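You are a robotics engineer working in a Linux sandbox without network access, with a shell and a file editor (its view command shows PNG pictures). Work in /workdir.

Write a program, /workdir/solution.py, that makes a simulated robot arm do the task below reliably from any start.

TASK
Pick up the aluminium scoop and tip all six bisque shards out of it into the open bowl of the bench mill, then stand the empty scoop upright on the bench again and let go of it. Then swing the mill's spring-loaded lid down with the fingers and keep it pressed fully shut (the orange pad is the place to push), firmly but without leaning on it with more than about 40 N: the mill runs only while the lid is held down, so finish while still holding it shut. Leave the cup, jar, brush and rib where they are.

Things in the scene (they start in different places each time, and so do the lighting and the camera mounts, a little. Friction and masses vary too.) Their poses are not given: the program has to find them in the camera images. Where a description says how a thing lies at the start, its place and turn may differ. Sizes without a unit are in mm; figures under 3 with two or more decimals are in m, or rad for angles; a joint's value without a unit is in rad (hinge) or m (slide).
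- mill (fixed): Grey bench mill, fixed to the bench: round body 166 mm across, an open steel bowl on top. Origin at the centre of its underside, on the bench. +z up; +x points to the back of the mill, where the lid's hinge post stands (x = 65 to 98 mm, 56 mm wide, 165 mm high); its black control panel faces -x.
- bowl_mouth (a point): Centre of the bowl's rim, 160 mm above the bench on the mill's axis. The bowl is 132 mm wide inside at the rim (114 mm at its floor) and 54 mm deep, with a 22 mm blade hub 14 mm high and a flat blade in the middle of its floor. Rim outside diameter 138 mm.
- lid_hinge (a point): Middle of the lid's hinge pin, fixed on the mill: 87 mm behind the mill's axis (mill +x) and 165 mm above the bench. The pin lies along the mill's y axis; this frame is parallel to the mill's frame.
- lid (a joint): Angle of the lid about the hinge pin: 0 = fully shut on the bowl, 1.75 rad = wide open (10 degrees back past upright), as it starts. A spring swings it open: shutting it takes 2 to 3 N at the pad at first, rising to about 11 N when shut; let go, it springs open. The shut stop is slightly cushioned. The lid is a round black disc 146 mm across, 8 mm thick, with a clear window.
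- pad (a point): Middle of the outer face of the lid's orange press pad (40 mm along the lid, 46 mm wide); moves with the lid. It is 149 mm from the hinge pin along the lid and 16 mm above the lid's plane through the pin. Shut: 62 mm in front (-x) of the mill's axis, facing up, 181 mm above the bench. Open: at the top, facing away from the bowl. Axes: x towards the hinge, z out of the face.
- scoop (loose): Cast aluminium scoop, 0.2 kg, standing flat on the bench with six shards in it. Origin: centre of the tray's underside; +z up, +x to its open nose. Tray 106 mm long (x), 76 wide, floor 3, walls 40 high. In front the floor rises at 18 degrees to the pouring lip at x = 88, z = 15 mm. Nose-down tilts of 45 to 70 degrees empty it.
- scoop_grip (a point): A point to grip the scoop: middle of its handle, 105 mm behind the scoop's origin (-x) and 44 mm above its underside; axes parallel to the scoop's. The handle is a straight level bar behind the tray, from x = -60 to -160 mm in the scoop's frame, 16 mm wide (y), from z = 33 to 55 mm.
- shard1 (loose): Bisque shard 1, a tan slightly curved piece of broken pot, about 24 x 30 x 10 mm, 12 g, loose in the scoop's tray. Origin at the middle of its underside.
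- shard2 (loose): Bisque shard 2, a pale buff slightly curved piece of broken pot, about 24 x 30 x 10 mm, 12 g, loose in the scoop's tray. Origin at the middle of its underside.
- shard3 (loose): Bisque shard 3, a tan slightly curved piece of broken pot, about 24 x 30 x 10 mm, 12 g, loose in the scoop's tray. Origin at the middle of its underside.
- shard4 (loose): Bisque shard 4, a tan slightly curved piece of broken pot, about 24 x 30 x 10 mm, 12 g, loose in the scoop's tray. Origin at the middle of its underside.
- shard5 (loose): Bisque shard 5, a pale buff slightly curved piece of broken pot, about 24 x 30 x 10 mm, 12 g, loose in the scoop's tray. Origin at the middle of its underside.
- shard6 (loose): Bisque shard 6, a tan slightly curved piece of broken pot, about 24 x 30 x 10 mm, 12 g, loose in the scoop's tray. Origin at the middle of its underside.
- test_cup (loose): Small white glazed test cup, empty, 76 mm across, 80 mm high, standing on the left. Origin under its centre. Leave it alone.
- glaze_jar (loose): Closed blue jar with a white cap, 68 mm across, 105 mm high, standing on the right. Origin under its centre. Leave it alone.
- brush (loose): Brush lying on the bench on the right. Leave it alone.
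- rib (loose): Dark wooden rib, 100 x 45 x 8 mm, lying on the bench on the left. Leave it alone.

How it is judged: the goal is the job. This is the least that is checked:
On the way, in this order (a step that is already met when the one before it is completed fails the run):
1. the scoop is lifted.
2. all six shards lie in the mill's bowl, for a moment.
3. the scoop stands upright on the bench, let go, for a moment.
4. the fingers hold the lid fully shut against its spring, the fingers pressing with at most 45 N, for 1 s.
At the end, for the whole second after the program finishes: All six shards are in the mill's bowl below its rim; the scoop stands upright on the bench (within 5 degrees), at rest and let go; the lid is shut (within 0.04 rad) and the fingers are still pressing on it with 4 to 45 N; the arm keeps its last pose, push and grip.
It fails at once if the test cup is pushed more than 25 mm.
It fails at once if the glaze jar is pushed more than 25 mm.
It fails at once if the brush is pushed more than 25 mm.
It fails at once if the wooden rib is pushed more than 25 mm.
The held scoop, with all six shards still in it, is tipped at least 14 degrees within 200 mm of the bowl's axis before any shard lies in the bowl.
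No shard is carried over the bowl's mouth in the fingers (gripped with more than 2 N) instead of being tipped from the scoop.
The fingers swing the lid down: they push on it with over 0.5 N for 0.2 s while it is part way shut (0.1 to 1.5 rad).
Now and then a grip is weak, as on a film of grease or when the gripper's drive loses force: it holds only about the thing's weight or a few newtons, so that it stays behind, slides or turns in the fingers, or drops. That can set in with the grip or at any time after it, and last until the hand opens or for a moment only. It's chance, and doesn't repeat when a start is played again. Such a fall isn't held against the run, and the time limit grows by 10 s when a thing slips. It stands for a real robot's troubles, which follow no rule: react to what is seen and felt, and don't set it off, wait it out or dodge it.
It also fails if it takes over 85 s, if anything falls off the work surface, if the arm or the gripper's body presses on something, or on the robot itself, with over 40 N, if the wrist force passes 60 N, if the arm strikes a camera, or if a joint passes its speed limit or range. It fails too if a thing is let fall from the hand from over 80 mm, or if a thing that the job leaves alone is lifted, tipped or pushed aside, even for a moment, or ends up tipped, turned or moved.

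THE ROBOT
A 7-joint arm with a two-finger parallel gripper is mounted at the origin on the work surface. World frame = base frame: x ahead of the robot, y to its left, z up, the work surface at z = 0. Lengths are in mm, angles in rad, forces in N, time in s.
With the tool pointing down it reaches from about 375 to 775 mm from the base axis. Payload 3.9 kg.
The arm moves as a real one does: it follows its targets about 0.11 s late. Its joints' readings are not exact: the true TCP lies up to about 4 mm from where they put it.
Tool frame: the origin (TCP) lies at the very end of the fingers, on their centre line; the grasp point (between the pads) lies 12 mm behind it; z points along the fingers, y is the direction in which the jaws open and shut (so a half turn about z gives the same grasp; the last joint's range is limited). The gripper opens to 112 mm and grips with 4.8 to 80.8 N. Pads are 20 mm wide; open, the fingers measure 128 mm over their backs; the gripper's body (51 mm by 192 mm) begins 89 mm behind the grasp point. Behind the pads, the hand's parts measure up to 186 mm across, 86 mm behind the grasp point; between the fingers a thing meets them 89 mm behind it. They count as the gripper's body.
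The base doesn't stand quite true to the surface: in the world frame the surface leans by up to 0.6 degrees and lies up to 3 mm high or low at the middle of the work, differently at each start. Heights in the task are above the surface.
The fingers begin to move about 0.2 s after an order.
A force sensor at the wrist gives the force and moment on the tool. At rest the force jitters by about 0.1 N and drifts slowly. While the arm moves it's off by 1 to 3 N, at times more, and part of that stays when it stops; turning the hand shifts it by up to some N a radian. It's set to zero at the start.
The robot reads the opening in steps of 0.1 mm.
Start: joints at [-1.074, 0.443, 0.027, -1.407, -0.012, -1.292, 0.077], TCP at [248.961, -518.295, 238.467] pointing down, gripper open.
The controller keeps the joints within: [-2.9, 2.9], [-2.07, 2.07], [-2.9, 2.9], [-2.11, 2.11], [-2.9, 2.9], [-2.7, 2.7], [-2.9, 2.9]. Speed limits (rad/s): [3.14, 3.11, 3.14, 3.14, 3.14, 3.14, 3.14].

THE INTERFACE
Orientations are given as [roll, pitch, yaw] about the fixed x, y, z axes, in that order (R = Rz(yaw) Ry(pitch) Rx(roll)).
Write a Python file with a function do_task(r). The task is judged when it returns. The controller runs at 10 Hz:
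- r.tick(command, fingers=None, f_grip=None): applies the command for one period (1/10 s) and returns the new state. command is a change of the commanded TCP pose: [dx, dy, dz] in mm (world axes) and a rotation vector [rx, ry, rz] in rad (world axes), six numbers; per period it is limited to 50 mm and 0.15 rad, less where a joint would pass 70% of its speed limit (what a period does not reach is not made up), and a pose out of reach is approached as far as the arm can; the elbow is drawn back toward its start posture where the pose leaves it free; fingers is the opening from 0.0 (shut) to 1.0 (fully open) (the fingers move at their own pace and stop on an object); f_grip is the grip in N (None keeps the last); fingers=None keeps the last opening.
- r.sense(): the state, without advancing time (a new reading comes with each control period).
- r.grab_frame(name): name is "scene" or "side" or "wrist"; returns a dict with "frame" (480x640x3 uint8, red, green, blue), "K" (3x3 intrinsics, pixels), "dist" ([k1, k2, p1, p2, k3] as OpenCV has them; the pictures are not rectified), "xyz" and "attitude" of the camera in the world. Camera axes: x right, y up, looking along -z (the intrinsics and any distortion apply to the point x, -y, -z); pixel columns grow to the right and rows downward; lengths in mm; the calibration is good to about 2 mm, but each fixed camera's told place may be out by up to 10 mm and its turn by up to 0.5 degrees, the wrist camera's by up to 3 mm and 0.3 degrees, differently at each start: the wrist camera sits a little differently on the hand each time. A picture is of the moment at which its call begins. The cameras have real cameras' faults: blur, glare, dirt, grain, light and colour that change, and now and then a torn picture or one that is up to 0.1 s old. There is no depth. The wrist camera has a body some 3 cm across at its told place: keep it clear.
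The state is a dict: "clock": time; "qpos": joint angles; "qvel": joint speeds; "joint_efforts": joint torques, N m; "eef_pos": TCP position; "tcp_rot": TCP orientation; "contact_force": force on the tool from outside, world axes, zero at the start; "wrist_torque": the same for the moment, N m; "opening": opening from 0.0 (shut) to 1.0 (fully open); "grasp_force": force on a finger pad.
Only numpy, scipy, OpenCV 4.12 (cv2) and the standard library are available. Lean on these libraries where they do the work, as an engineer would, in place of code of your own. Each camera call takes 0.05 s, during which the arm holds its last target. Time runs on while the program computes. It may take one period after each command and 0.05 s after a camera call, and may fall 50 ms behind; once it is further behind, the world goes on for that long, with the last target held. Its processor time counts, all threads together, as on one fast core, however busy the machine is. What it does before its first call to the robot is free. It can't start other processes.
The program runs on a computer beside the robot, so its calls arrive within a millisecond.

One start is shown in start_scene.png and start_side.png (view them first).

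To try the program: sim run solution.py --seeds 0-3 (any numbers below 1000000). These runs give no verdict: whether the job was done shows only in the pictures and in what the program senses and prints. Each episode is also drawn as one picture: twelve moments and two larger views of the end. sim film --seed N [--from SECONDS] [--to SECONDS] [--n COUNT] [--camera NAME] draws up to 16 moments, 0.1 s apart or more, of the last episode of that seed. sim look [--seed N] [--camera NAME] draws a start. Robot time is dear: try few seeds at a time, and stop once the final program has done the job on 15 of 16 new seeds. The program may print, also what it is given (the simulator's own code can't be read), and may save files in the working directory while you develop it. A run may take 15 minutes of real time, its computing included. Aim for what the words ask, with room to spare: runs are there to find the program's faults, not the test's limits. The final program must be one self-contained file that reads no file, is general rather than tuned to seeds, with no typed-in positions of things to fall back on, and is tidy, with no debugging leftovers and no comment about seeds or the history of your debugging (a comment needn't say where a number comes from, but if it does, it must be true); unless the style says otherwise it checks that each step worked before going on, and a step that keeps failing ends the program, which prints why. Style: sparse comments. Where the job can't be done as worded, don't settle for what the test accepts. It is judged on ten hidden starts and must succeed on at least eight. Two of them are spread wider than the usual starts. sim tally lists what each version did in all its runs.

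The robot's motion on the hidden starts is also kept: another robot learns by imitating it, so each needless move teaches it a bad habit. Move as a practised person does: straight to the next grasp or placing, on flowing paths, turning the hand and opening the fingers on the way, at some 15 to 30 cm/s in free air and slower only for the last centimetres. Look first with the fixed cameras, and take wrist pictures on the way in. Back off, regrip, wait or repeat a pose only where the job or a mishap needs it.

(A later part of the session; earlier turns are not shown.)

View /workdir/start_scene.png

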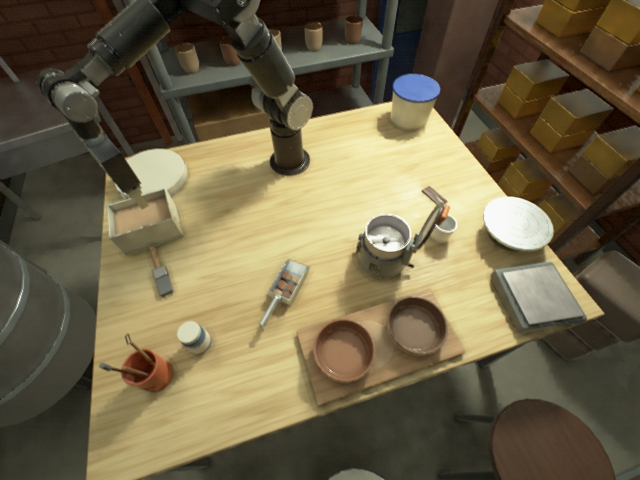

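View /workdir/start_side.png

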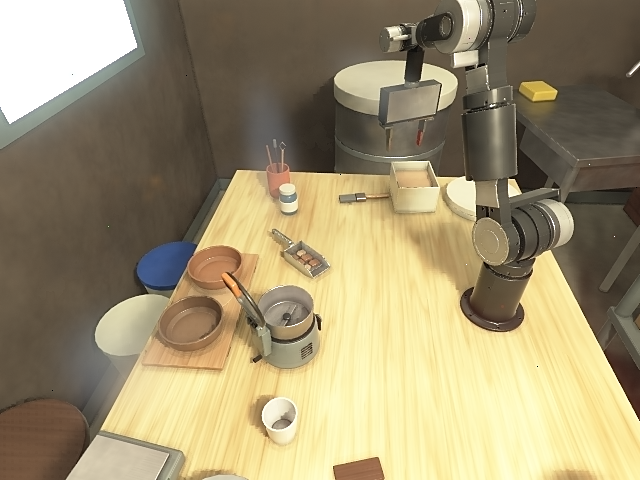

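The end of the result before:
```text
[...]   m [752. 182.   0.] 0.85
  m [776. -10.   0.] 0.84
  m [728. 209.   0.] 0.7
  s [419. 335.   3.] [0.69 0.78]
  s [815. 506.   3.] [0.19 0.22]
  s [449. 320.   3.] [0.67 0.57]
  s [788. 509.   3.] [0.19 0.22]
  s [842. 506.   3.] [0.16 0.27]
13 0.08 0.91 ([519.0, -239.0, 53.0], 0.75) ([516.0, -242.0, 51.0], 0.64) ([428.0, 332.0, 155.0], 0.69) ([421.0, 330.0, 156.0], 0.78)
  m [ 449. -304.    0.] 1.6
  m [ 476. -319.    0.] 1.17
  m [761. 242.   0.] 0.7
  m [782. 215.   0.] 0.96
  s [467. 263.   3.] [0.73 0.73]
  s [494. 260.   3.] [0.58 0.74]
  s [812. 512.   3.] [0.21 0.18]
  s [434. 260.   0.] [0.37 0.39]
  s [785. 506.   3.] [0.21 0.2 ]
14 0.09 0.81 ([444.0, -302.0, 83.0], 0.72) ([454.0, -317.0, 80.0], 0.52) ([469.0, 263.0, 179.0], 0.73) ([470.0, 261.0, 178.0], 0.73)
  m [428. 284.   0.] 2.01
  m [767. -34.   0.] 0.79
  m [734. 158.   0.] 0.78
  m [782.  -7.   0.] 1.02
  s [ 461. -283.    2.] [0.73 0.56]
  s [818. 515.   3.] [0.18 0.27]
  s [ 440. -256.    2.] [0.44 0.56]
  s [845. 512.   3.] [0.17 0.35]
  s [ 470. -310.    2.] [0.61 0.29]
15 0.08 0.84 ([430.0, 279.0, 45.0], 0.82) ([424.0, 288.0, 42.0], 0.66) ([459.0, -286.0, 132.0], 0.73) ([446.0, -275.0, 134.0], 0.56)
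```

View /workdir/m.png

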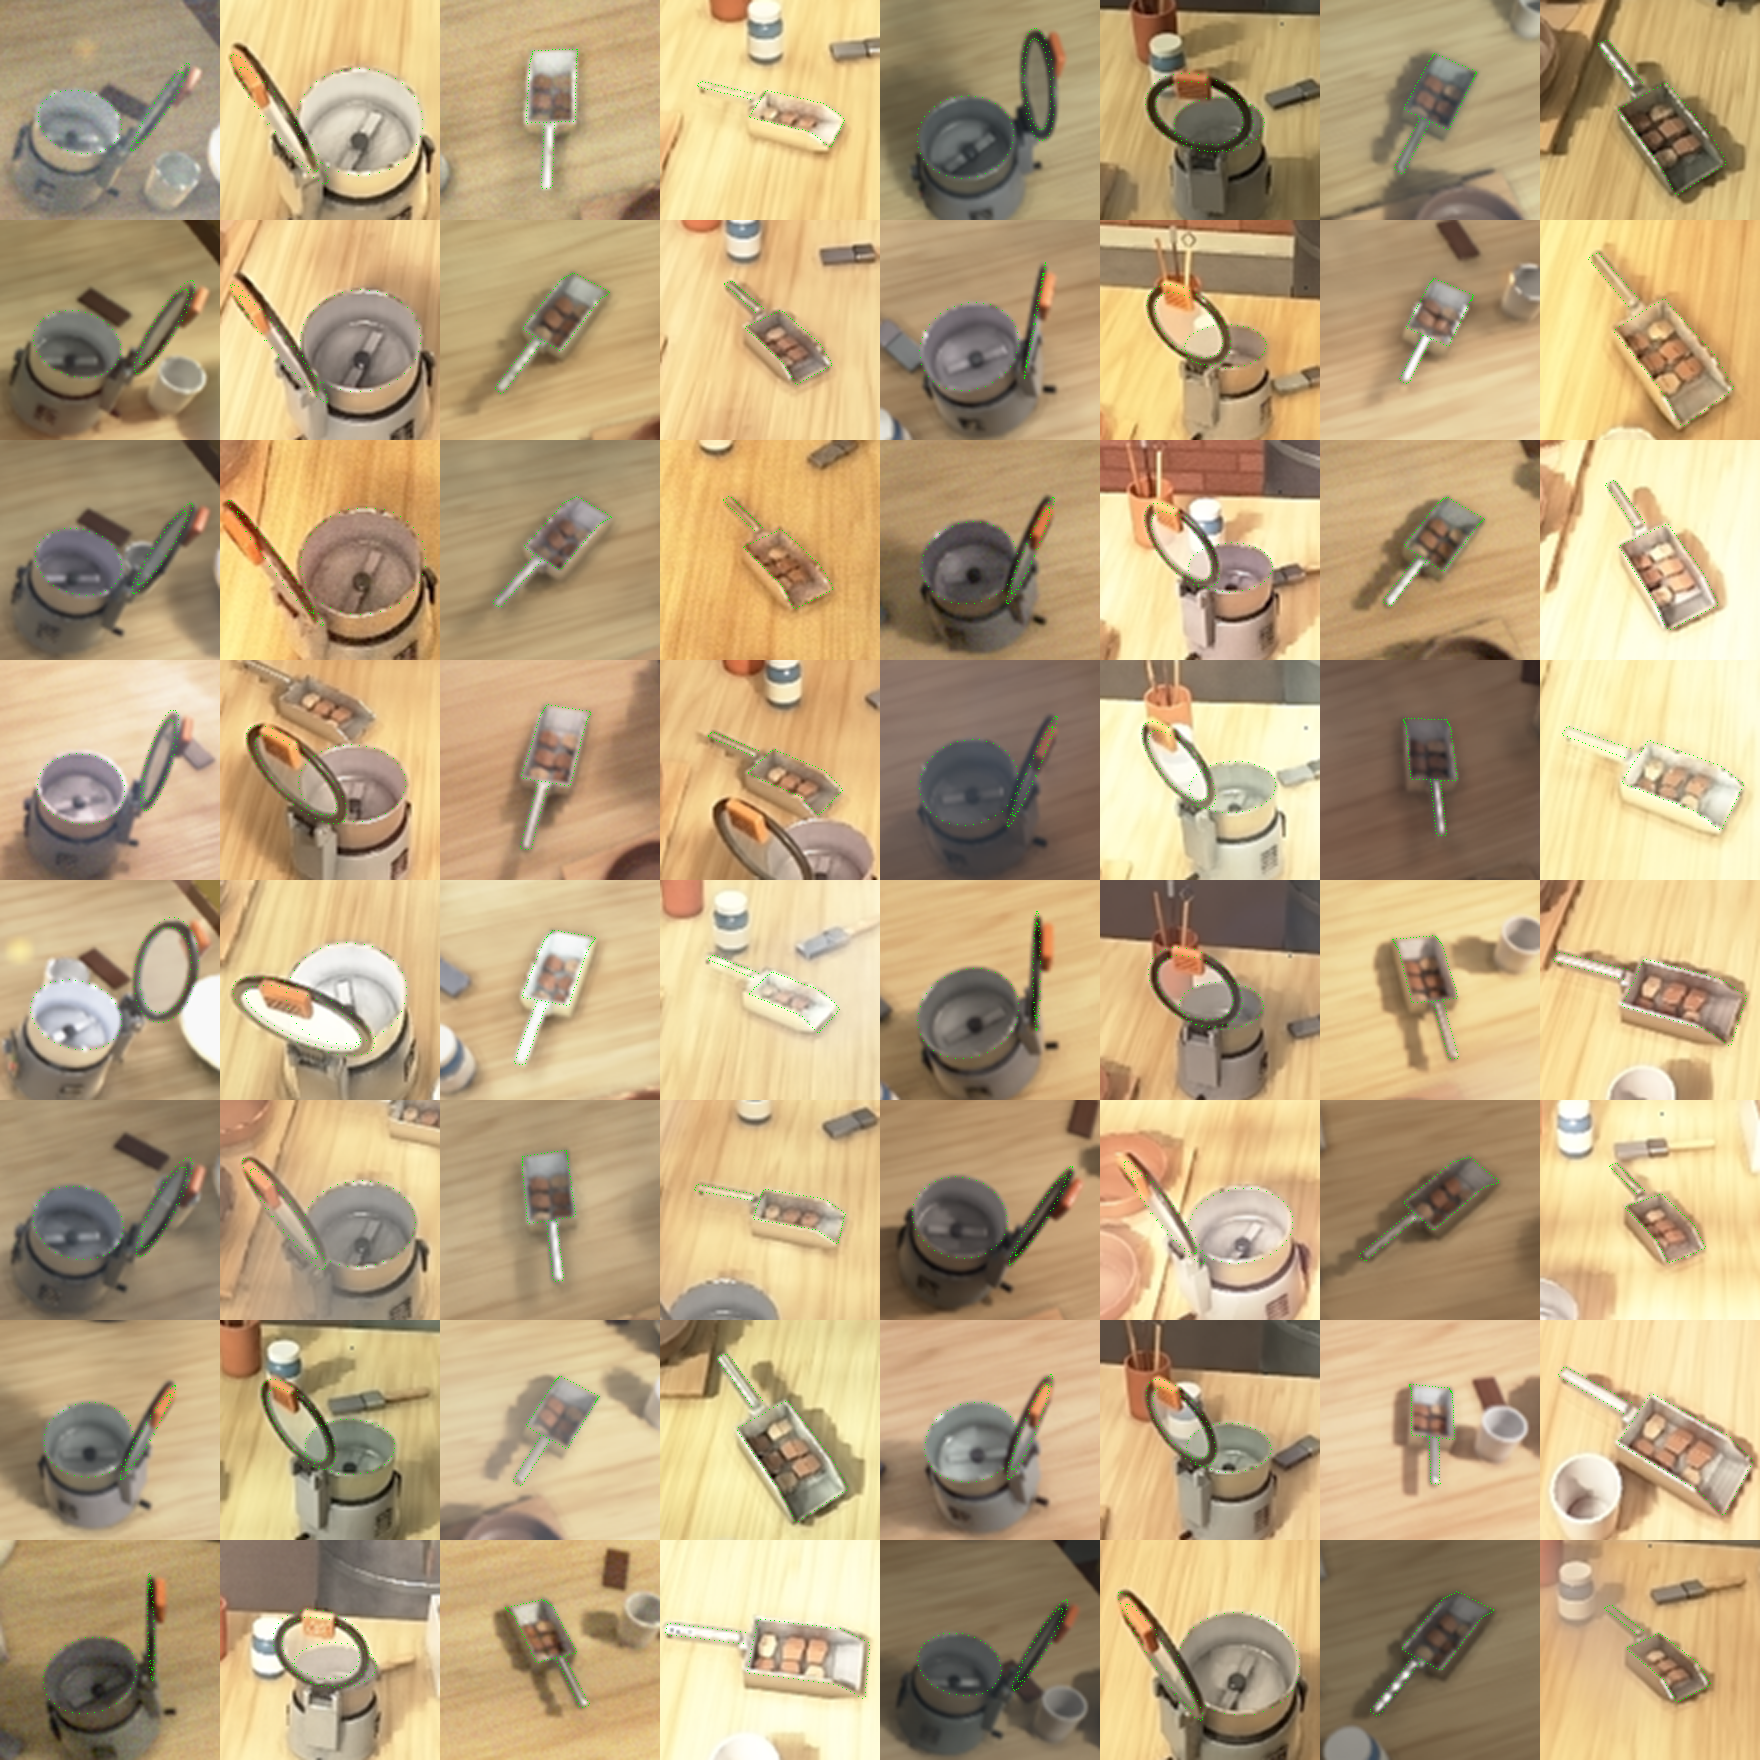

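```bash
cd /workdir; sed -i "/print('  [ms]'/d" per.py; cat > mot.py <<'E'


class Arm:
    """Streams straight-line targets through a smoothing filter, so that corners are rounded and speed ramps."""
    TAPS = np.array([1, 2, 3, 3, 2, 1]) / 12

    def __init__(self, r):
        self.r, self.state = r, r.sense()
        self.fingers = self.grip = self.watch = None
        self.p, self.R = self.cmd = self.pose()
        self.recent = [self.cmd] * len(self.TAPS)

    def pose(self):
        return np.array(self.state["eef_pos"]), Rot.from_euler("xyz", self.state["tcp_rot"])

    def step(self):
        self.recent = self.recent[1:] + [(self.p, self.R)]
        p = self.TAPS @ np.array([t[0] for t in self.recent])
        R = Rot.concatenate([t[1] for t in self.recent]).mean(self.TAPS)
        move = np.r_[p - self.cmd[0], (R * self.cmd[1].inv()).as_rotvec()]
        self.state = self.r.tick(move, fingers=self.fingers, f_grip=self.grip)
        self.cmd = p, R
        if self.watch:
            self.watch()

    def go(self, p, R=None, speed=250.0, spin=0.9):
        p0, R0 = self.p, self.R
        turn = np.zeros(3) if R is None else (R * R0.inv()).as_rotvec()
        n = max(1, round(10 * max(np.linalg.norm(p - p0) / speed, np.linalg.norm(turn) / spin)))
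        for k in np.arange(1, n + 1) / n:
            self.p, self.R = p0 + k * (p - p0), Rot.from_rotvec(k * turn) * R0
            self.step()

    def hold(self, ticks=5):
        for _ in range(ticks):
            self.step()


def down(yaw):
    return Rot.from_euler("xyz", [np.pi, 0, yaw])


def do_task(r):
    V=[View([r.grab_frame(n) for _ in range(3)]) for n in ('scene','side')]
    m=np.mean([p for p,_ in find_mill(V)],0)
    f=[p for p,_ in find_scoop(V,m)]; sc=np.mean(f,0)
    print(m,sc)
    a=Arm(r)
    g=place(sc,(-90,0,28)).astype(float); R=down(sc[2]+np.pi)
    a.fingers=0.5
    a.go(g+[0,0,160],R)
    for z in (130,100,70):
        a.go(g+[0,0,z],speed=150)
        v=View([r.grab_frame('wrist')]); v.edges[362:]=0
        p,s=v.fit(SCOOP,sc,16,0.06); print(p,s); sc=p
    g=place(sc,(-90,0,28)).astype(float); R=down(sc[2]+np.pi)
    a.go(g+[0,0,40],R,speed=150); a.go(g,speed=100); a.hold(4)
    a.fingers=0; a.grip=70; a.hold(8)
    al=m[2]-np.pi/2-0.3
    def pour(deg,z):
        S=Rot.from_euler('xyz',[0,np.radians(deg),al+np.pi])
        lip=np.array([m[0]+20*np.cos(al),m[1]+20*np.sin(al),z])
        return lip+S.apply([-178,0,13]), S*down(np.pi)
    a.go(g+[0,0,190],speed=200)
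    a.go(*pour(0,205))
    P=[(10,190),(20,182),(30,177),(40,172),(50,168),(60,165)]
    for d,z in P: a.go(*pour(d,z),spin=0.55)
    a.hold(10); r.grab_frame('scene'); r.grab_frame('side'); r.grab_frame('wrist')
    a.go(*pour(30,195)); a.go(*pour(0,205))
    a.go(g+[0,0,190],R); a.go(g+[0,0,25]); a.go(g,speed=50); a.hold(6)
    a.fingers=0.5; a.hold(6)
    a.go(g+[0,0,100]); r.grab_frame('wrist'); a.go(g+[0,0,200]); r.grab_frame('wrist')
    a.fingers=0
    def pad(t,out=16): return place(m,on_lid(t,149,out)).astype(float)
    R=down(m[2]-np.pi/2)
    b=pad(LID_OPEN,50)
    a.go(np.r_[m[:2],380],R); r.grab_frame('wrist')
    a.go(np.r_[b[:2],380]); r.grab_frame('wrist'); a.go(b+[0,0,0],speed=150)
    for t in np.arange(1.75,0.1,-0.08):
        a.go(pad(t)+np.r_[8*np.cos(m[2]),8*np.sin(m[2]),0],speed=120)
    a.hold(5)
    for k in range(40):
        if a.state['contact_force'][2]>20: break
        a.p=a.p-[0,0,0.7]; a.recent=[(a.p,a.R)]*6; a.step()
    a.hold(10); r.grab_frame('wrist')
E
cat > wrap.py <<'E'


_inner = do_task
class _Rec:
    def __init__(s, r): s.r=r; s.log=[]; s.frames=[]
    def sense(s): return s.r.sense()
    def tick(s, c, fingers=None, f_grip=None):
        st=s.r.tick(c, fingers=fingers, f_grip=f_grip); s.log.append(dict(st,cmd=np.array(c),fingers=fingers)); return st
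    def grab_frame(s,n):
        st=s.r.sense(); f=s.r.grab_frame(n); s.frames.append(dict(f,name=n,state=st)); return f
def do_task(r):
    import pickle,time
    rec=_Rec(r)
    try: _inner(rec)
    finally:
        f='logs/%d.pkl'%time.time_ns(); pickle.dump((rec.log,rec.frames),open(f,'wb')); print(f)
E
cat > run.sh <<'E'
#!/bin/bash
# usage: run.sh program seeds
mkdir -p logs; cat $1 wrap.py > dbg.py; sim run dbg.py --seeds $2 > o.txt; cat o.txt
python3 - <<'P'
import re,os
for s,f in re.findall(r'seed (\d+):.*?(logs/\d+\.pkl)',open('o.txt').read(),re.S): os.rename(f,f'logs/s{s}.pkl')
P
E
chmod +x run.sh; cat per.py mot.py > v0.py; ./run.sh v0.py 6
```

```text
seed 6: ran (27.6 s, 0.75 s of it while the program computed)
  peaks (forces smoothed over 0.04 s; joint_speed as a share of its limit): {'wrist_N': 28.4, 'joint_speed': 0.47}
  printed:
    [493.7125  101.62375   1.03675] [ 581.570625   -194.5375        2.66149388]
    [ 575.370625   -193.3275        2.64499388] 0.5634451508522034
    [ 575.370625   -192.5175        2.63891888] 0.5562267899513245
    [ 575.370625   -192.5175        2.63891888] 0.5336010456085205
    logs/1799222052899009659.pkl
seed 6 drawn, picture: /workdir/pics/film_19_6.png
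1 run
```

View /workdir/pics/film_19_6.png

```bash
cd /workdir; cat > show.py <<'E'
import pickle,sys,cv2,numpy as np
np.set_printoptions(suppress=True,precision=2,linewidth=200)
L,F=pickle.load(open(f'logs/s{sys.argv[1]}.pkl','rb'))
a,b,st=(float(x) for x in sys.argv[2:5]) if len(sys.argv)>2 else (0,0,1)
from scipy.spatial.transform import Rotation as Ro
for s in [s for s in L if a<=s['clock']<=b][::int(st)]:
    R=Ro.from_euler('xyz',s['tcp_rot'])
    print('%.1f'%s['clock'],s['eef_pos'].round(1),'F',s['contact_force'].round(1),'Tt',R.inv().apply(s['wrist_torque']).round(3),'o %.1f g %.1f'%(s['opening']*112,s['grasp_force']),'tilt %.0f'%np.degrees(np.arccos(-R.as_matrix()[2,2])))
I=[]
for f in F[6:]:
    im=f['frame'][...,::-1].copy(); cv2.putText(im,'%.1f'%f['state']['clock'],(5,470),0,1,(0,0,255),2); I.append(im)
I=I[-15:]
while len(I)%3: I.append(I[0]*0)
if I: cv2.imwrite('m.png',np.vstack([np.hstack(I[k:k+3]) for k in range(0,len(I),3)]))
E
python3 show.py 6 0 30 2
```

View /workdir/m.png

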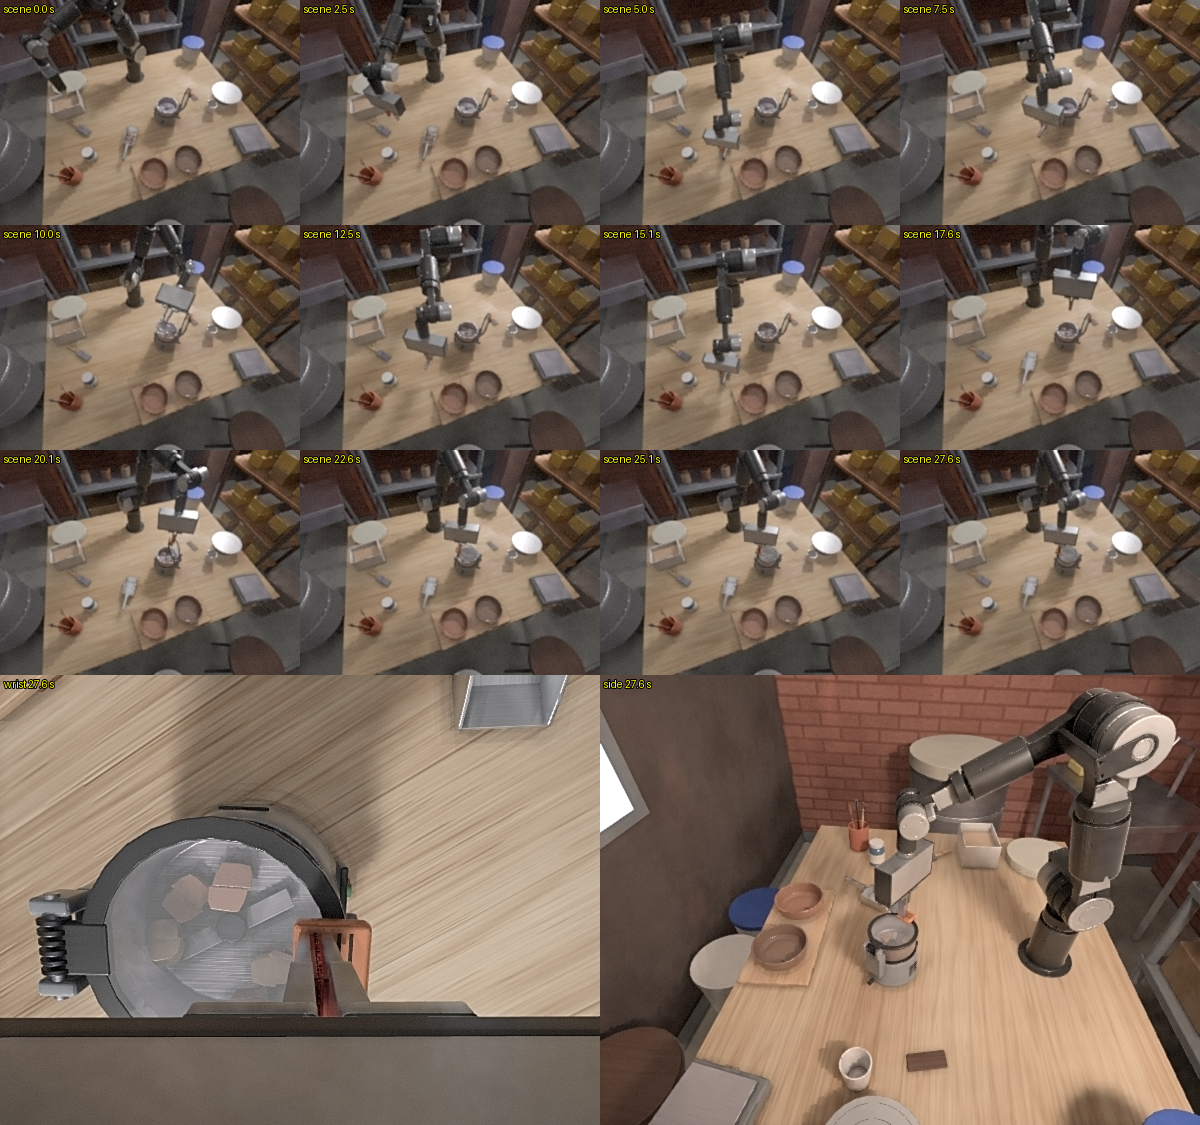

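```text
1.1 [ 248.8 -518.   237.8] F [ 0.1 -0.   0.1] Tt [-0.   -0.01 -0.  ] o 112.1 g 0.0 tilt 0
1.4 [ 253.8 -514.3  237.6] F [-0.4 -0.5  0.2] Tt [-0.11  0.    0.  ] o 104.3 g 0.0 tilt 0
1.6 [ 281.6 -495.9  234.5] F [ 0.6 -1.   1.7] Tt [-0.05 -0.01 -0.  ] o 79.9 g 0.0 tilt 0
1.8 [ 321.8 -468.5  230. ] F [-1.   0.1 -0.8] Tt [-0.04 -0.01  0.  ] o 57.8 g 0.0 tilt 0
1.9 [ 363.3 -440.2  227.2] F [-1.2  0.2 -1.4] Tt [-0.02 -0.01  0.01] o 56.0 g 0.0 tilt 0
2.1 [ 402.6 -410.2  223.5] F [-1.4  1.  -0.3] Tt [-0.03 -0.08  0.  ] o 56.0 g 0.0 tilt 0
2.4 [ 443.7 -382.1  218.4] F [-1.9  1.   0.2] Tt [-0.03 -0.04  0.01] o 56.0 g 0.0 tilt 0
2.5 [ 486.5 -355.   213.6] F [-1.6 -0.2  1.1] Tt [-0.04 -0.05  0.01] o 56.0 g 0.0 tilt 1
2.8 [ 527.7 -326.8  208.8] F [-2.4 -0.2 -0.8] Tt [-0.04 -0.07  0.02] o 56.0 g 0.0 tilt 1
3.0 [ 568.9 -298.5  204.1] F [-3.5 -0.1 -1.1] Tt [-0.03 -0.08  0.05] o 56.0 g 0.0 tilt 1
3.1 [ 610.1 -270.3  199.2] F [-2.5  2.3  0.8] Tt [-0.03 -0.07  0.04] o 56.0 g 0.0 tilt 1
3.4 [ 646.3 -244.6  187.5] F [-3.5  0.9  0.8] Tt [-0.03 -0.13  0.04] o 56.0 g 0.0 tilt 0
3.6 [ 660.7 -234.4  163.7] F [-3.8  0.7 -0.3] Tt [-0.01 -0.14  0.05] o 56.0 g 0.0 tilt 0
3.9 [ 662.  -237.5  134.6] F [-3.3  0.6  0.4] Tt [-0.04 -0.1   0.05] o 56.0 g 0.0 tilt 0
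4.1 [ 660.7 -237.5  106.6] F [-3.2 -0.3  0.1] Tt [-0.03 -0.08  0.05] o 56.0 g 0.0 tilt 0
4.3 [ 657.3 -237.2   78. ] F [-3.3  1.   0.5] Tt [-0.05 -0.08  0.06] o 56.0 g 0.0 tilt 0
4.5 [ 654.7 -236.6   54.2] F [-3.  -0.4 -0.2] Tt [-0.04 -0.08  0.04] o 56.0 g 0.0 tilt 0
4.7 [ 654.3 -236.3   37. ] F [-3.2  0.2  0.2] Tt [-0.05 -0.07  0.05] o 56.0 g 0.0 tilt 0
4.9 [ 654.2 -236.2   29.5] F [-3.   0.6 -0.4] Tt [-0.04 -0.1   0.06] o 56.0 g 0.0 tilt 0
5.1 [ 653.9 -236.1   28.5] F [-2.9  0.2  0. ] Tt [-0.06 -0.09  0.04] o 48.3 g 0.0 tilt 0
5.3 [ 653.2 -235.8   28. ] F [-3.   0.3 -0.1] Tt [-0.06 -0.09  0.05] o 24.0 g 0.0 tilt 0
5.5 [ 652.9 -235.6   27.8] F [-3.9  1.   1.5] Tt [-0.03 -0.33  0.06] o 15.7 g 69.6 tilt 0
5.7 [ 653.6 -236.    28. ] F [-3.7  0.6 -1.2] Tt [-0.08 -0.18  0.04] o 15.7 g 69.6 tilt 0
5.9 [ 653.7 -235.7   30.6] F [-2.9  0.5 -3.6] Tt [-0.04  0.11  0.05] o 15.7 g 69.6 tilt 0
6.1 [ 653.4 -235.9   55.5] F [-4.1 -0.  -2. ] Tt [-0.04  0.09  0.06] o 15.7 g 69.6 tilt 0
6.3 [ 654.1 -237.4   94.5] F [-3.   0.2 -2.2] Tt [-0.04  0.08  0.05] o 15.7 g 69.6 tilt 0
6.5 [ 653.3 -239.1  132.9] F [-3.2  0.7 -2.7] Tt [-0.02  0.08  0.03] o 15.7 g 69.6 tilt 0
6.7 [ 653.3 -238.9  170.7] F [-2.9  0.9 -3. ] Tt [-0.01  0.11  0.04] o 15.7 g 69.6 tilt 0
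6.9 [ 652.  -231.1  201.8] F [-2.9 -2.1 -1.6] Tt [-0.17  0.17  0.03] o 15.7 g 69.6 tilt 0
7.1 [ 651.8 -197.2  219. ] F [-2.7  0.4 -1.2] Tt [-0.07  0.18  0.04] o 15.7 g 69.6 tilt 0
7.3 [ 643.9 -151.7  221.2] F [-2.   0.6 -0.5] Tt [-0.04  0.11  0.04] o 15.7 g 69.6 tilt 0
7.5 [ 637.  -103.7  221.4] F [-1.7 -0.2 -3.2] Tt [-0.03  0.1   0.01] o 15.7 g 69.6 tilt 0
7.7 [631.  -62.6 222.6] F [-1.   1.1 -1.8] Tt [-0.01  0.07  0.02] o 15.7 g 69.6 tilt 1
7.9 [626.6 -41.8 228.7] F [-1.3  0.5 -2.3] Tt [ 0.01 -0.03  0.02] o 15.7 g 69.6 tilt 5
8.1 [622.8 -36.3 240.2] F [-1.6 -0.8 -3.2] Tt [-0.04 -0.16 -0.  ] o 15.7 g 69.6 tilt 11
8.3 [617.9 -31.7 254. ] F [-1.2 -0.7 -4. ] Tt [-0.02 -0.34 -0.01] o 15.7 g 69.6 tilt 18
8.5 [611.7 -25.5 268.4] F [-0.9 -0.2 -3.5] Tt [-0.02 -0.52 -0.02] o 15.7 g 69.6 tilt 25
8.7 [604.  -17.7 282.4] F [-0.3 -0.9 -2.4] Tt [-0.01 -0.65 -0.01] o 15.7 g 69.6 tilt 32
8.9 [595.1  -8.4 295.2] F [-0.6 -1.2 -3.5] Tt [ 0.01 -0.81 -0.01] o 15.7 g 69.6 tilt 38
9.1 [586.7   4.2 306.5] F [ 0.1 -1.  -3.3] Tt [ 0.01 -0.91 -0.02] o 15.7 g 70.0 tilt 45
9.3 [575.3  16.1 318.3] F [ 1.3 -1.4 -3. ] Tt [ 0.03 -1.06 -0.02] o 15.7 g 70.0 tilt 51
9.5 [565.5  27.  326.5] F [ 0.1 -1.5 -3.9] Tt [ 0.01 -1.16 -0.03] o 15.7 g 70.0 tilt 57
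9.7 [560.9  31.7 329. ] F [ 0.6 -1.6 -3.4] Tt [ 0.03 -1.19 -0.02] o 15.7 g 70.0 tilt 59
9.9 [559.7  29.7 327.4] F [ 0.6 -1.5 -3.4] Tt [ 0.01 -1.19 -0.  ] o 15.7 g 70.0 tilt 60
10.1 [559.5  29.1 326.6] F [ 0.6 -1.6 -3.2] Tt [ 0.02 -1.18 -0.01] o 15.7 g 70.0 tilt 60
10.4 [559.5  28.7 326.3] F [ 0.5 -1.7 -3.3] Tt [ 0.03 -1.18 -0.01] o 15.7 g 70.0 tilt 60
10.7 [560.4  25.3 321.2] F [-0.  -2.  -3.9] Tt [ 0.08 -1.26 -0.  ] o 15.7 g 70.0 tilt 58
10.8 [569.2  12.6 314.1] F [ 0.3 -1.7 -3.2] Tt [ 0.05 -1.1  -0.  ] o 15.7 g 70.0 tilt 52
11.1 [582.8  -4.  304.1] F [-1.1 -0.7 -3.5] Tt [ 0.04 -0.94  0.  ] o 15.7 g 70.0 tilt 43
11.2 [598.3 -18.6 295.7] F [-0.3 -1.2 -2.5] Tt [ 0.03 -0.66  0.  ] o 15.7 g 70.0 tilt 33
11.4 [608.5 -30.  276.2] F [-0.9  0.  -2. ] Tt [ 0.   -0.46  0.  ] o 15.7 g 70.0 tilt 23
11.7 [616.  -38.1 251.3] F [-0.6 -0.7 -2.1] Tt [-0.   -0.25  0.01] o 15.7 g 70.0 tilt 13
11.8 [623.2 -52.7 229.5] F [ 0.1  0.3 -1.6] Tt [ 0.04 -0.08  0.01] o 15.7 g 70.0 tilt 5
12.1 [630.1 -85.  218.9] F [-2.3  0.3 -1.9] Tt [0.01 0.   0.03] o 15.7 g 70.0 tilt 1
12.2 [ 637.1 -127.7  217.7] F [-1.8 -0.5 -1.7] Tt [-0.01  0.04  0.03] o 15.7 g 70.0 tilt 0
12.4 [ 644.1 -175.1  217.9] F [-2.2  0.3 -1.7] Tt [-0.07  0.06  0.04] o 15.7 g 70.0 tilt 0
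12.7 [ 649.3 -214.7  209.4] F [-2.2 -1.   0. ] Tt [-0.08  0.16  0.04] o 15.7 g 70.0 tilt 0
12.8 [ 654.2 -234.   182.7] F [-3.8 -0.5 -0.9] Tt [-0.1   0.1   0.03] o 15.7 g 70.0 tilt 0
13.1 [ 655.8 -233.8  137.8] F [-1.8  0.3 -2.8] Tt [0.02 0.03 0.04] o 15.7 g 70.0 tilt 0
13.2 [ 655.1 -235.    92.5] F [-3.2 -0.1 -3.4] Tt [-0.05  0.02  0.06] o 15.7 g 70.0 tilt 0
13.4 [ 654.5 -235.7   58.7] F [-3.3  0.1 -2.7] Tt [-0.03  0.05  0.05] o 15.7 g 70.0 tilt 0
13.7 [ 654.  -237.3   41.7] F [-2.8  0.2 -2.2] Tt [-0.07  0.03  0.04] o 15.7 g 70.0 tilt 0
13.8 [ 654.3 -236.8   33.3] F [-2.7  0.1 -1.5] Tt [-0.05  0.03  0.05] o 15.7 g 70.0 tilt 0
14.1 [ 654.3 -236.2   29.3] F [-2.7  0.1 -1. ] Tt [-0.07 -0.01  0.05] o 15.7 g 70.0 tilt 0
14.2 [ 654.5 -236.3   29. ] F [-2.7  0.1 -0. ] Tt [-0.08 -0.12  0.05] o 15.7 g 70.0 tilt 0
14.4 [ 654.5 -236.3   28.9] F [-3.   0.4 -0. ] Tt [-0.05 -0.09  0.05] o 23.3 g 0.0 tilt 0
14.7 [ 654.4 -236.3   28.9] F [-3.   0.3  0.1] Tt [-0.05 -0.09  0.04] o 47.7 g 0.0 tilt 0
14.8 [ 654.4 -236.2   28.9] F [-3.   0.3  0.1] Tt [-0.05 -0.08  0.05] o 55.8 g 0.0 tilt 0
15.1 [ 650.4 -235.4   30.5] F [-3.9  0.2 -1.7] Tt [-0.04 -0.12  0.04] o 56.0 g 0.0 tilt 1
15.3 [ 652.9 -237.9   70.2] F [-3.1 -0.7 -0.8] Tt [-0.08 -0.06  0.05] o 56.0 g 0.0 tilt 0
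15.5 [ 653.6 -236.   115. ] F [-3.  -0.4 -0.1] Tt [-0.04 -0.08  0.03] o 56.0 g 0.0 tilt 0
15.8 [ 654.9 -234.1  169.6] F [-2.5 -0.4 -0.8] Tt [-0.04 -0.07  0.04] o 56.0 g 0.0 tilt 0
15.9 [ 649.7 -230.   209. ] F [-3.3 -0.6  0.5] Tt [-0.08 -0.02  0.05] o 48.3 g 0.0 tilt 0
16.1 [ 640.4 -205.5  243.2] F [-3.4 -0.6  1. ] Tt [-0.08 -0.05  0.05] o 24.0 g 0.0 tilt 1
16.4 [ 622.  -163.1  264.3] F [-3.1  0.2 -0.2] Tt [-0.05 -0.1   0.04] o 1.9 g 0.0 tilt 0
16.6 [ 602.1 -120.7  283.6] F [-2.   0.1  0.7] Tt [-0.03 -0.09  0.05] o 0.4 g 0.0 tilt 0
16.8 [582.  -78.4 302.7] F [-2.  -0.2 -0.8] Tt [-0.03 -0.08  0.04] o 0.4 g 0.0 tilt 0
16.9 [561.7 -36.8 321.8] F [-2.8 -0.4  1.1] Tt [-0.04 -0.09  0.05] o 0.4 g 0.0 tilt 1
17.1 [541.2   2.8 341. ] F [-2.6  0.1 -0.4] Tt [-0.07 -0.09  0.04] o 0.4 g 0.0 tilt 1
17.4 [519.9  49.3 361.4] F [-2.8  0.9 -0.6] Tt [-0.09 -0.03  0.05] o 0.4 g 0.0 tilt 1
17.6 [506.3  87.9 372.3] F [-3.3 -0.3  0.1] Tt [-0.07 -0.11  0.04] o 0.4 g 0.0 tilt 0
17.8 [511.9 129.8 385.2] F [-3.   0.1  0.5] Tt [-0.09 -0.12  0.03] o 0.4 g 0.0 tilt 1
18.0 [533.2 169.7 386.3] F [-3.4  0.   0.1] Tt [-0.04 -0.09  0.06] o 0.4 g 0.0 tilt 1
18.2 [556.  207.3 384.7] F [-3.  -0.8 -0.1] Tt [-0.06 -0.07  0.04] o 0.4 g 0.0 tilt 1
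18.4 [569.5 232.4 370.8] F [-2.5  0.6  0.8] Tt [-0.05 -0.07  0.06] o 0.4 g 0.0 tilt 0
18.6 [576.3 243.2 345. ] F [-2.1  0.6 -0. ] Tt [-0.01 -0.1   0.04] o 0.4 g 0.0 tilt 0
18.9 [574.9 238.3 317.6] F [-2.9  0.7 -0.3] Tt [-0.02 -0.05  0.05] o 0.4 g 0.0 tilt 0
19.1 [565.6 228.5 306.5] F [-3.   2.2 -0.7] Tt [ 0.03 -0.1   0.04] o 0.4 g 0.0 tilt 0
19.2 [553.9 208.  311.9] F [-4.   4.  -1.6] Tt [ 0.57 -0.53  0.08] o 0.4 g 1.4 tilt 0
19.4 [542.3 185.1 314.9] F [-3.3  5.   1.5] Tt [ 0.87 -0.83  0.1 ] o 0.4 g 2.0 tilt 0
19.6 [530.3 164.6 313.4] F [-3.8  7.   3.4] Tt [ 1.01 -1.06  0.1 ] o 0.4 g 2.5 tilt 0
19.9 [518.5 144.9 308.2] F [-3.8  7.3  3.7] Tt [ 1.   -1.22  0.12] o 0.4 g 2.9 tilt 0
20.1 [507.1 125.9 299.3] F [-5.1  8.   6.8] Tt [ 0.94 -1.45  0.12] o 0.4 g 3.3 tilt 0
20.2 [496.4 108.5 287. ] F [-7.   7.   7.7] Tt [ 0.77 -1.68  0.12] o 0.4 g 3.7 tilt 0
20.4 [486.7  92.8 271.4] F [-8.   7.8  9.4] Tt [ 0.61 -1.96  0.12] o 0.4 g 4.2 tilt 0
20.6 [478.4  79.5 253.2] F [-9.5  7.3  9.4] Tt [ 0.46 -2.21  0.11] o 0.4 g 4.6 tilt 0
20.9 [471.8  69.4 233.8] F [-10.8   8.4  10. ] Tt [ 0.67 -2.55  0.13] o 0.4 g 4.8 tilt 0
21.1 [468.6  63.3 219. ] F [-8.8  8.5  8.7] Tt [ 1.03 -2.3   0.11] o 0.4 g 4.9 tilt 0
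21.2 [467.1  60.6 210.4] F [-8.7 10.5  9. ] Tt [ 1.1  -2.38  0.13] o 0.4 g 5.0 tilt 0
21.4 [467.2  59.7 208.5] F [-8.9 10.   9.9] Tt [ 1.05 -2.37  0.11] o 0.4 g 5.0 tilt 0
21.6 [467.3  58.9 207.1] F [-8.4  9.6  9.6] Tt [ 1.07 -2.34  0.11] o 0.4 g 5.0 tilt 0
21.9 [467.5  58.2 205.7] F [-8.6 10.  10.1] Tt [ 1.1  -2.42  0.12] o 0.4 g 5.1 tilt 0
22.1 [467.5  57.6 204.3] F [-8.3  9.3  9.7] Tt [ 1.03 -2.35  0.12] o 0.4 g 5.1 tilt 0
22.2 [467.7  56.7 202.9] F [-8.8  9.7 10.1] Tt [ 1.04 -2.4   0.12] o 0.4 g 5.1 tilt 0
22.4 [467.7  56.2 201.5] F [-9.3 10.2  9.9] Tt [ 1.06 -2.46  0.14] o 0.4 g 5.1 tilt 0
22.6 [467.5  55.9 200.2] F [-9.2  9.1 10. ] Tt [ 0.82 -2.35  0.12] o 0.4 g 5.2 tilt 0
22.9 [467.3  55.7 198.7] F [-9.5  8.7 10.2] Tt [ 0.71 -2.42  0.13] o 0.4 g 5.3 tilt 0
23.1 [467.2  55.4 197.3] F [-9.9  7.5 10.9] Tt [ 0.48 -2.35  0.1 ] o 0.4 g 5.3 tilt 0
23.2 [467.   55.2 195.9] F [-10.    6.9  10.9] Tt [ 0.35 -2.35  0.11] o 0.4 g 5.4 tilt 0
23.4 [466.8  55.  194.5] F [-10.5   6.4  11.1] Tt [ 0.2  -2.36  0.1 ] o 0.4 g 5.4 tilt 0
23.6 [466.6  54.8 193.1] F [-10.6   5.9  11.4] Tt [ 0.08 -2.37  0.1 ] o 0.4 g 5.5 tilt 0
23.9 [466.5  54.6 191.7] F [-11.1   5.7  11.5] Tt [-0.03 -2.38  0.1 ] o 0.4 g 5.6 tilt 0
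24.1 [466.4  54.4 190.2] F [-11.    5.2  11.3] Tt [-0.14 -2.38  0.1 ] o 0.4 g 5.6 tilt 0
24.2 [466.2  54.2 188.8] F [-11.4   4.7  11.5] Tt [-0.26 -2.39  0.09] o 0.4 g 5.7 tilt 0
24.4 [466.1  54.  187.4] F [-11.9   4.3  11.5] Tt [-0.35 -2.38  0.09] o 0.4 g 5.7 tilt 0
24.6 [466.   53.9 186. ] F [-11.9   4.2  11.8] Tt [-0.44 -2.39  0.08] o 0.4 g 5.8 tilt 0
24.9 [465.9  53.7 184.6] F [-12.3   3.8  11.8] Tt [-0.53 -2.41  0.09] o 0.4 g 5.8 tilt 0
25.1 [465.8  53.6 183.1] F [-12.4   3.6  12.1] Tt [-0.59 -2.43  0.08] o 0.4 g 5.9 tilt 0
25.2 [465.8  53.6 182.6] F [-15.    3.9  21.9] Tt [-0.83 -3.03  0.08] o 0.4 g 10.8 tilt 0
25.4 [465.8  53.5 182.5] F [-16.1   4.1  25.1] Tt [-0.95 -3.26  0.09] o 0.4 g 12.3 tilt 0
25.6 [465.8  53.5 182.5] F [-16.    4.   24.3] Tt [-0.94 -3.23  0.08] o 0.4 g 12.0 tilt 0
25.9 [465.8  53.5 182.5] F [-16.    4.   23.7] Tt [-0.93 -3.21  0.09] o 0.4 g 11.7 tilt 0
26.1 [465.8  53.6 182.5] F [-15.7   3.9  23.2] Tt [-0.92 -3.17  0.09] o 0.4 g 11.4 tilt 0
26.2 [465.8  53.5 182.6] F [-15.5   4.   22.6] Tt [-0.91 -3.15  0.09] o 0.4 g 11.1 tilt 0
```

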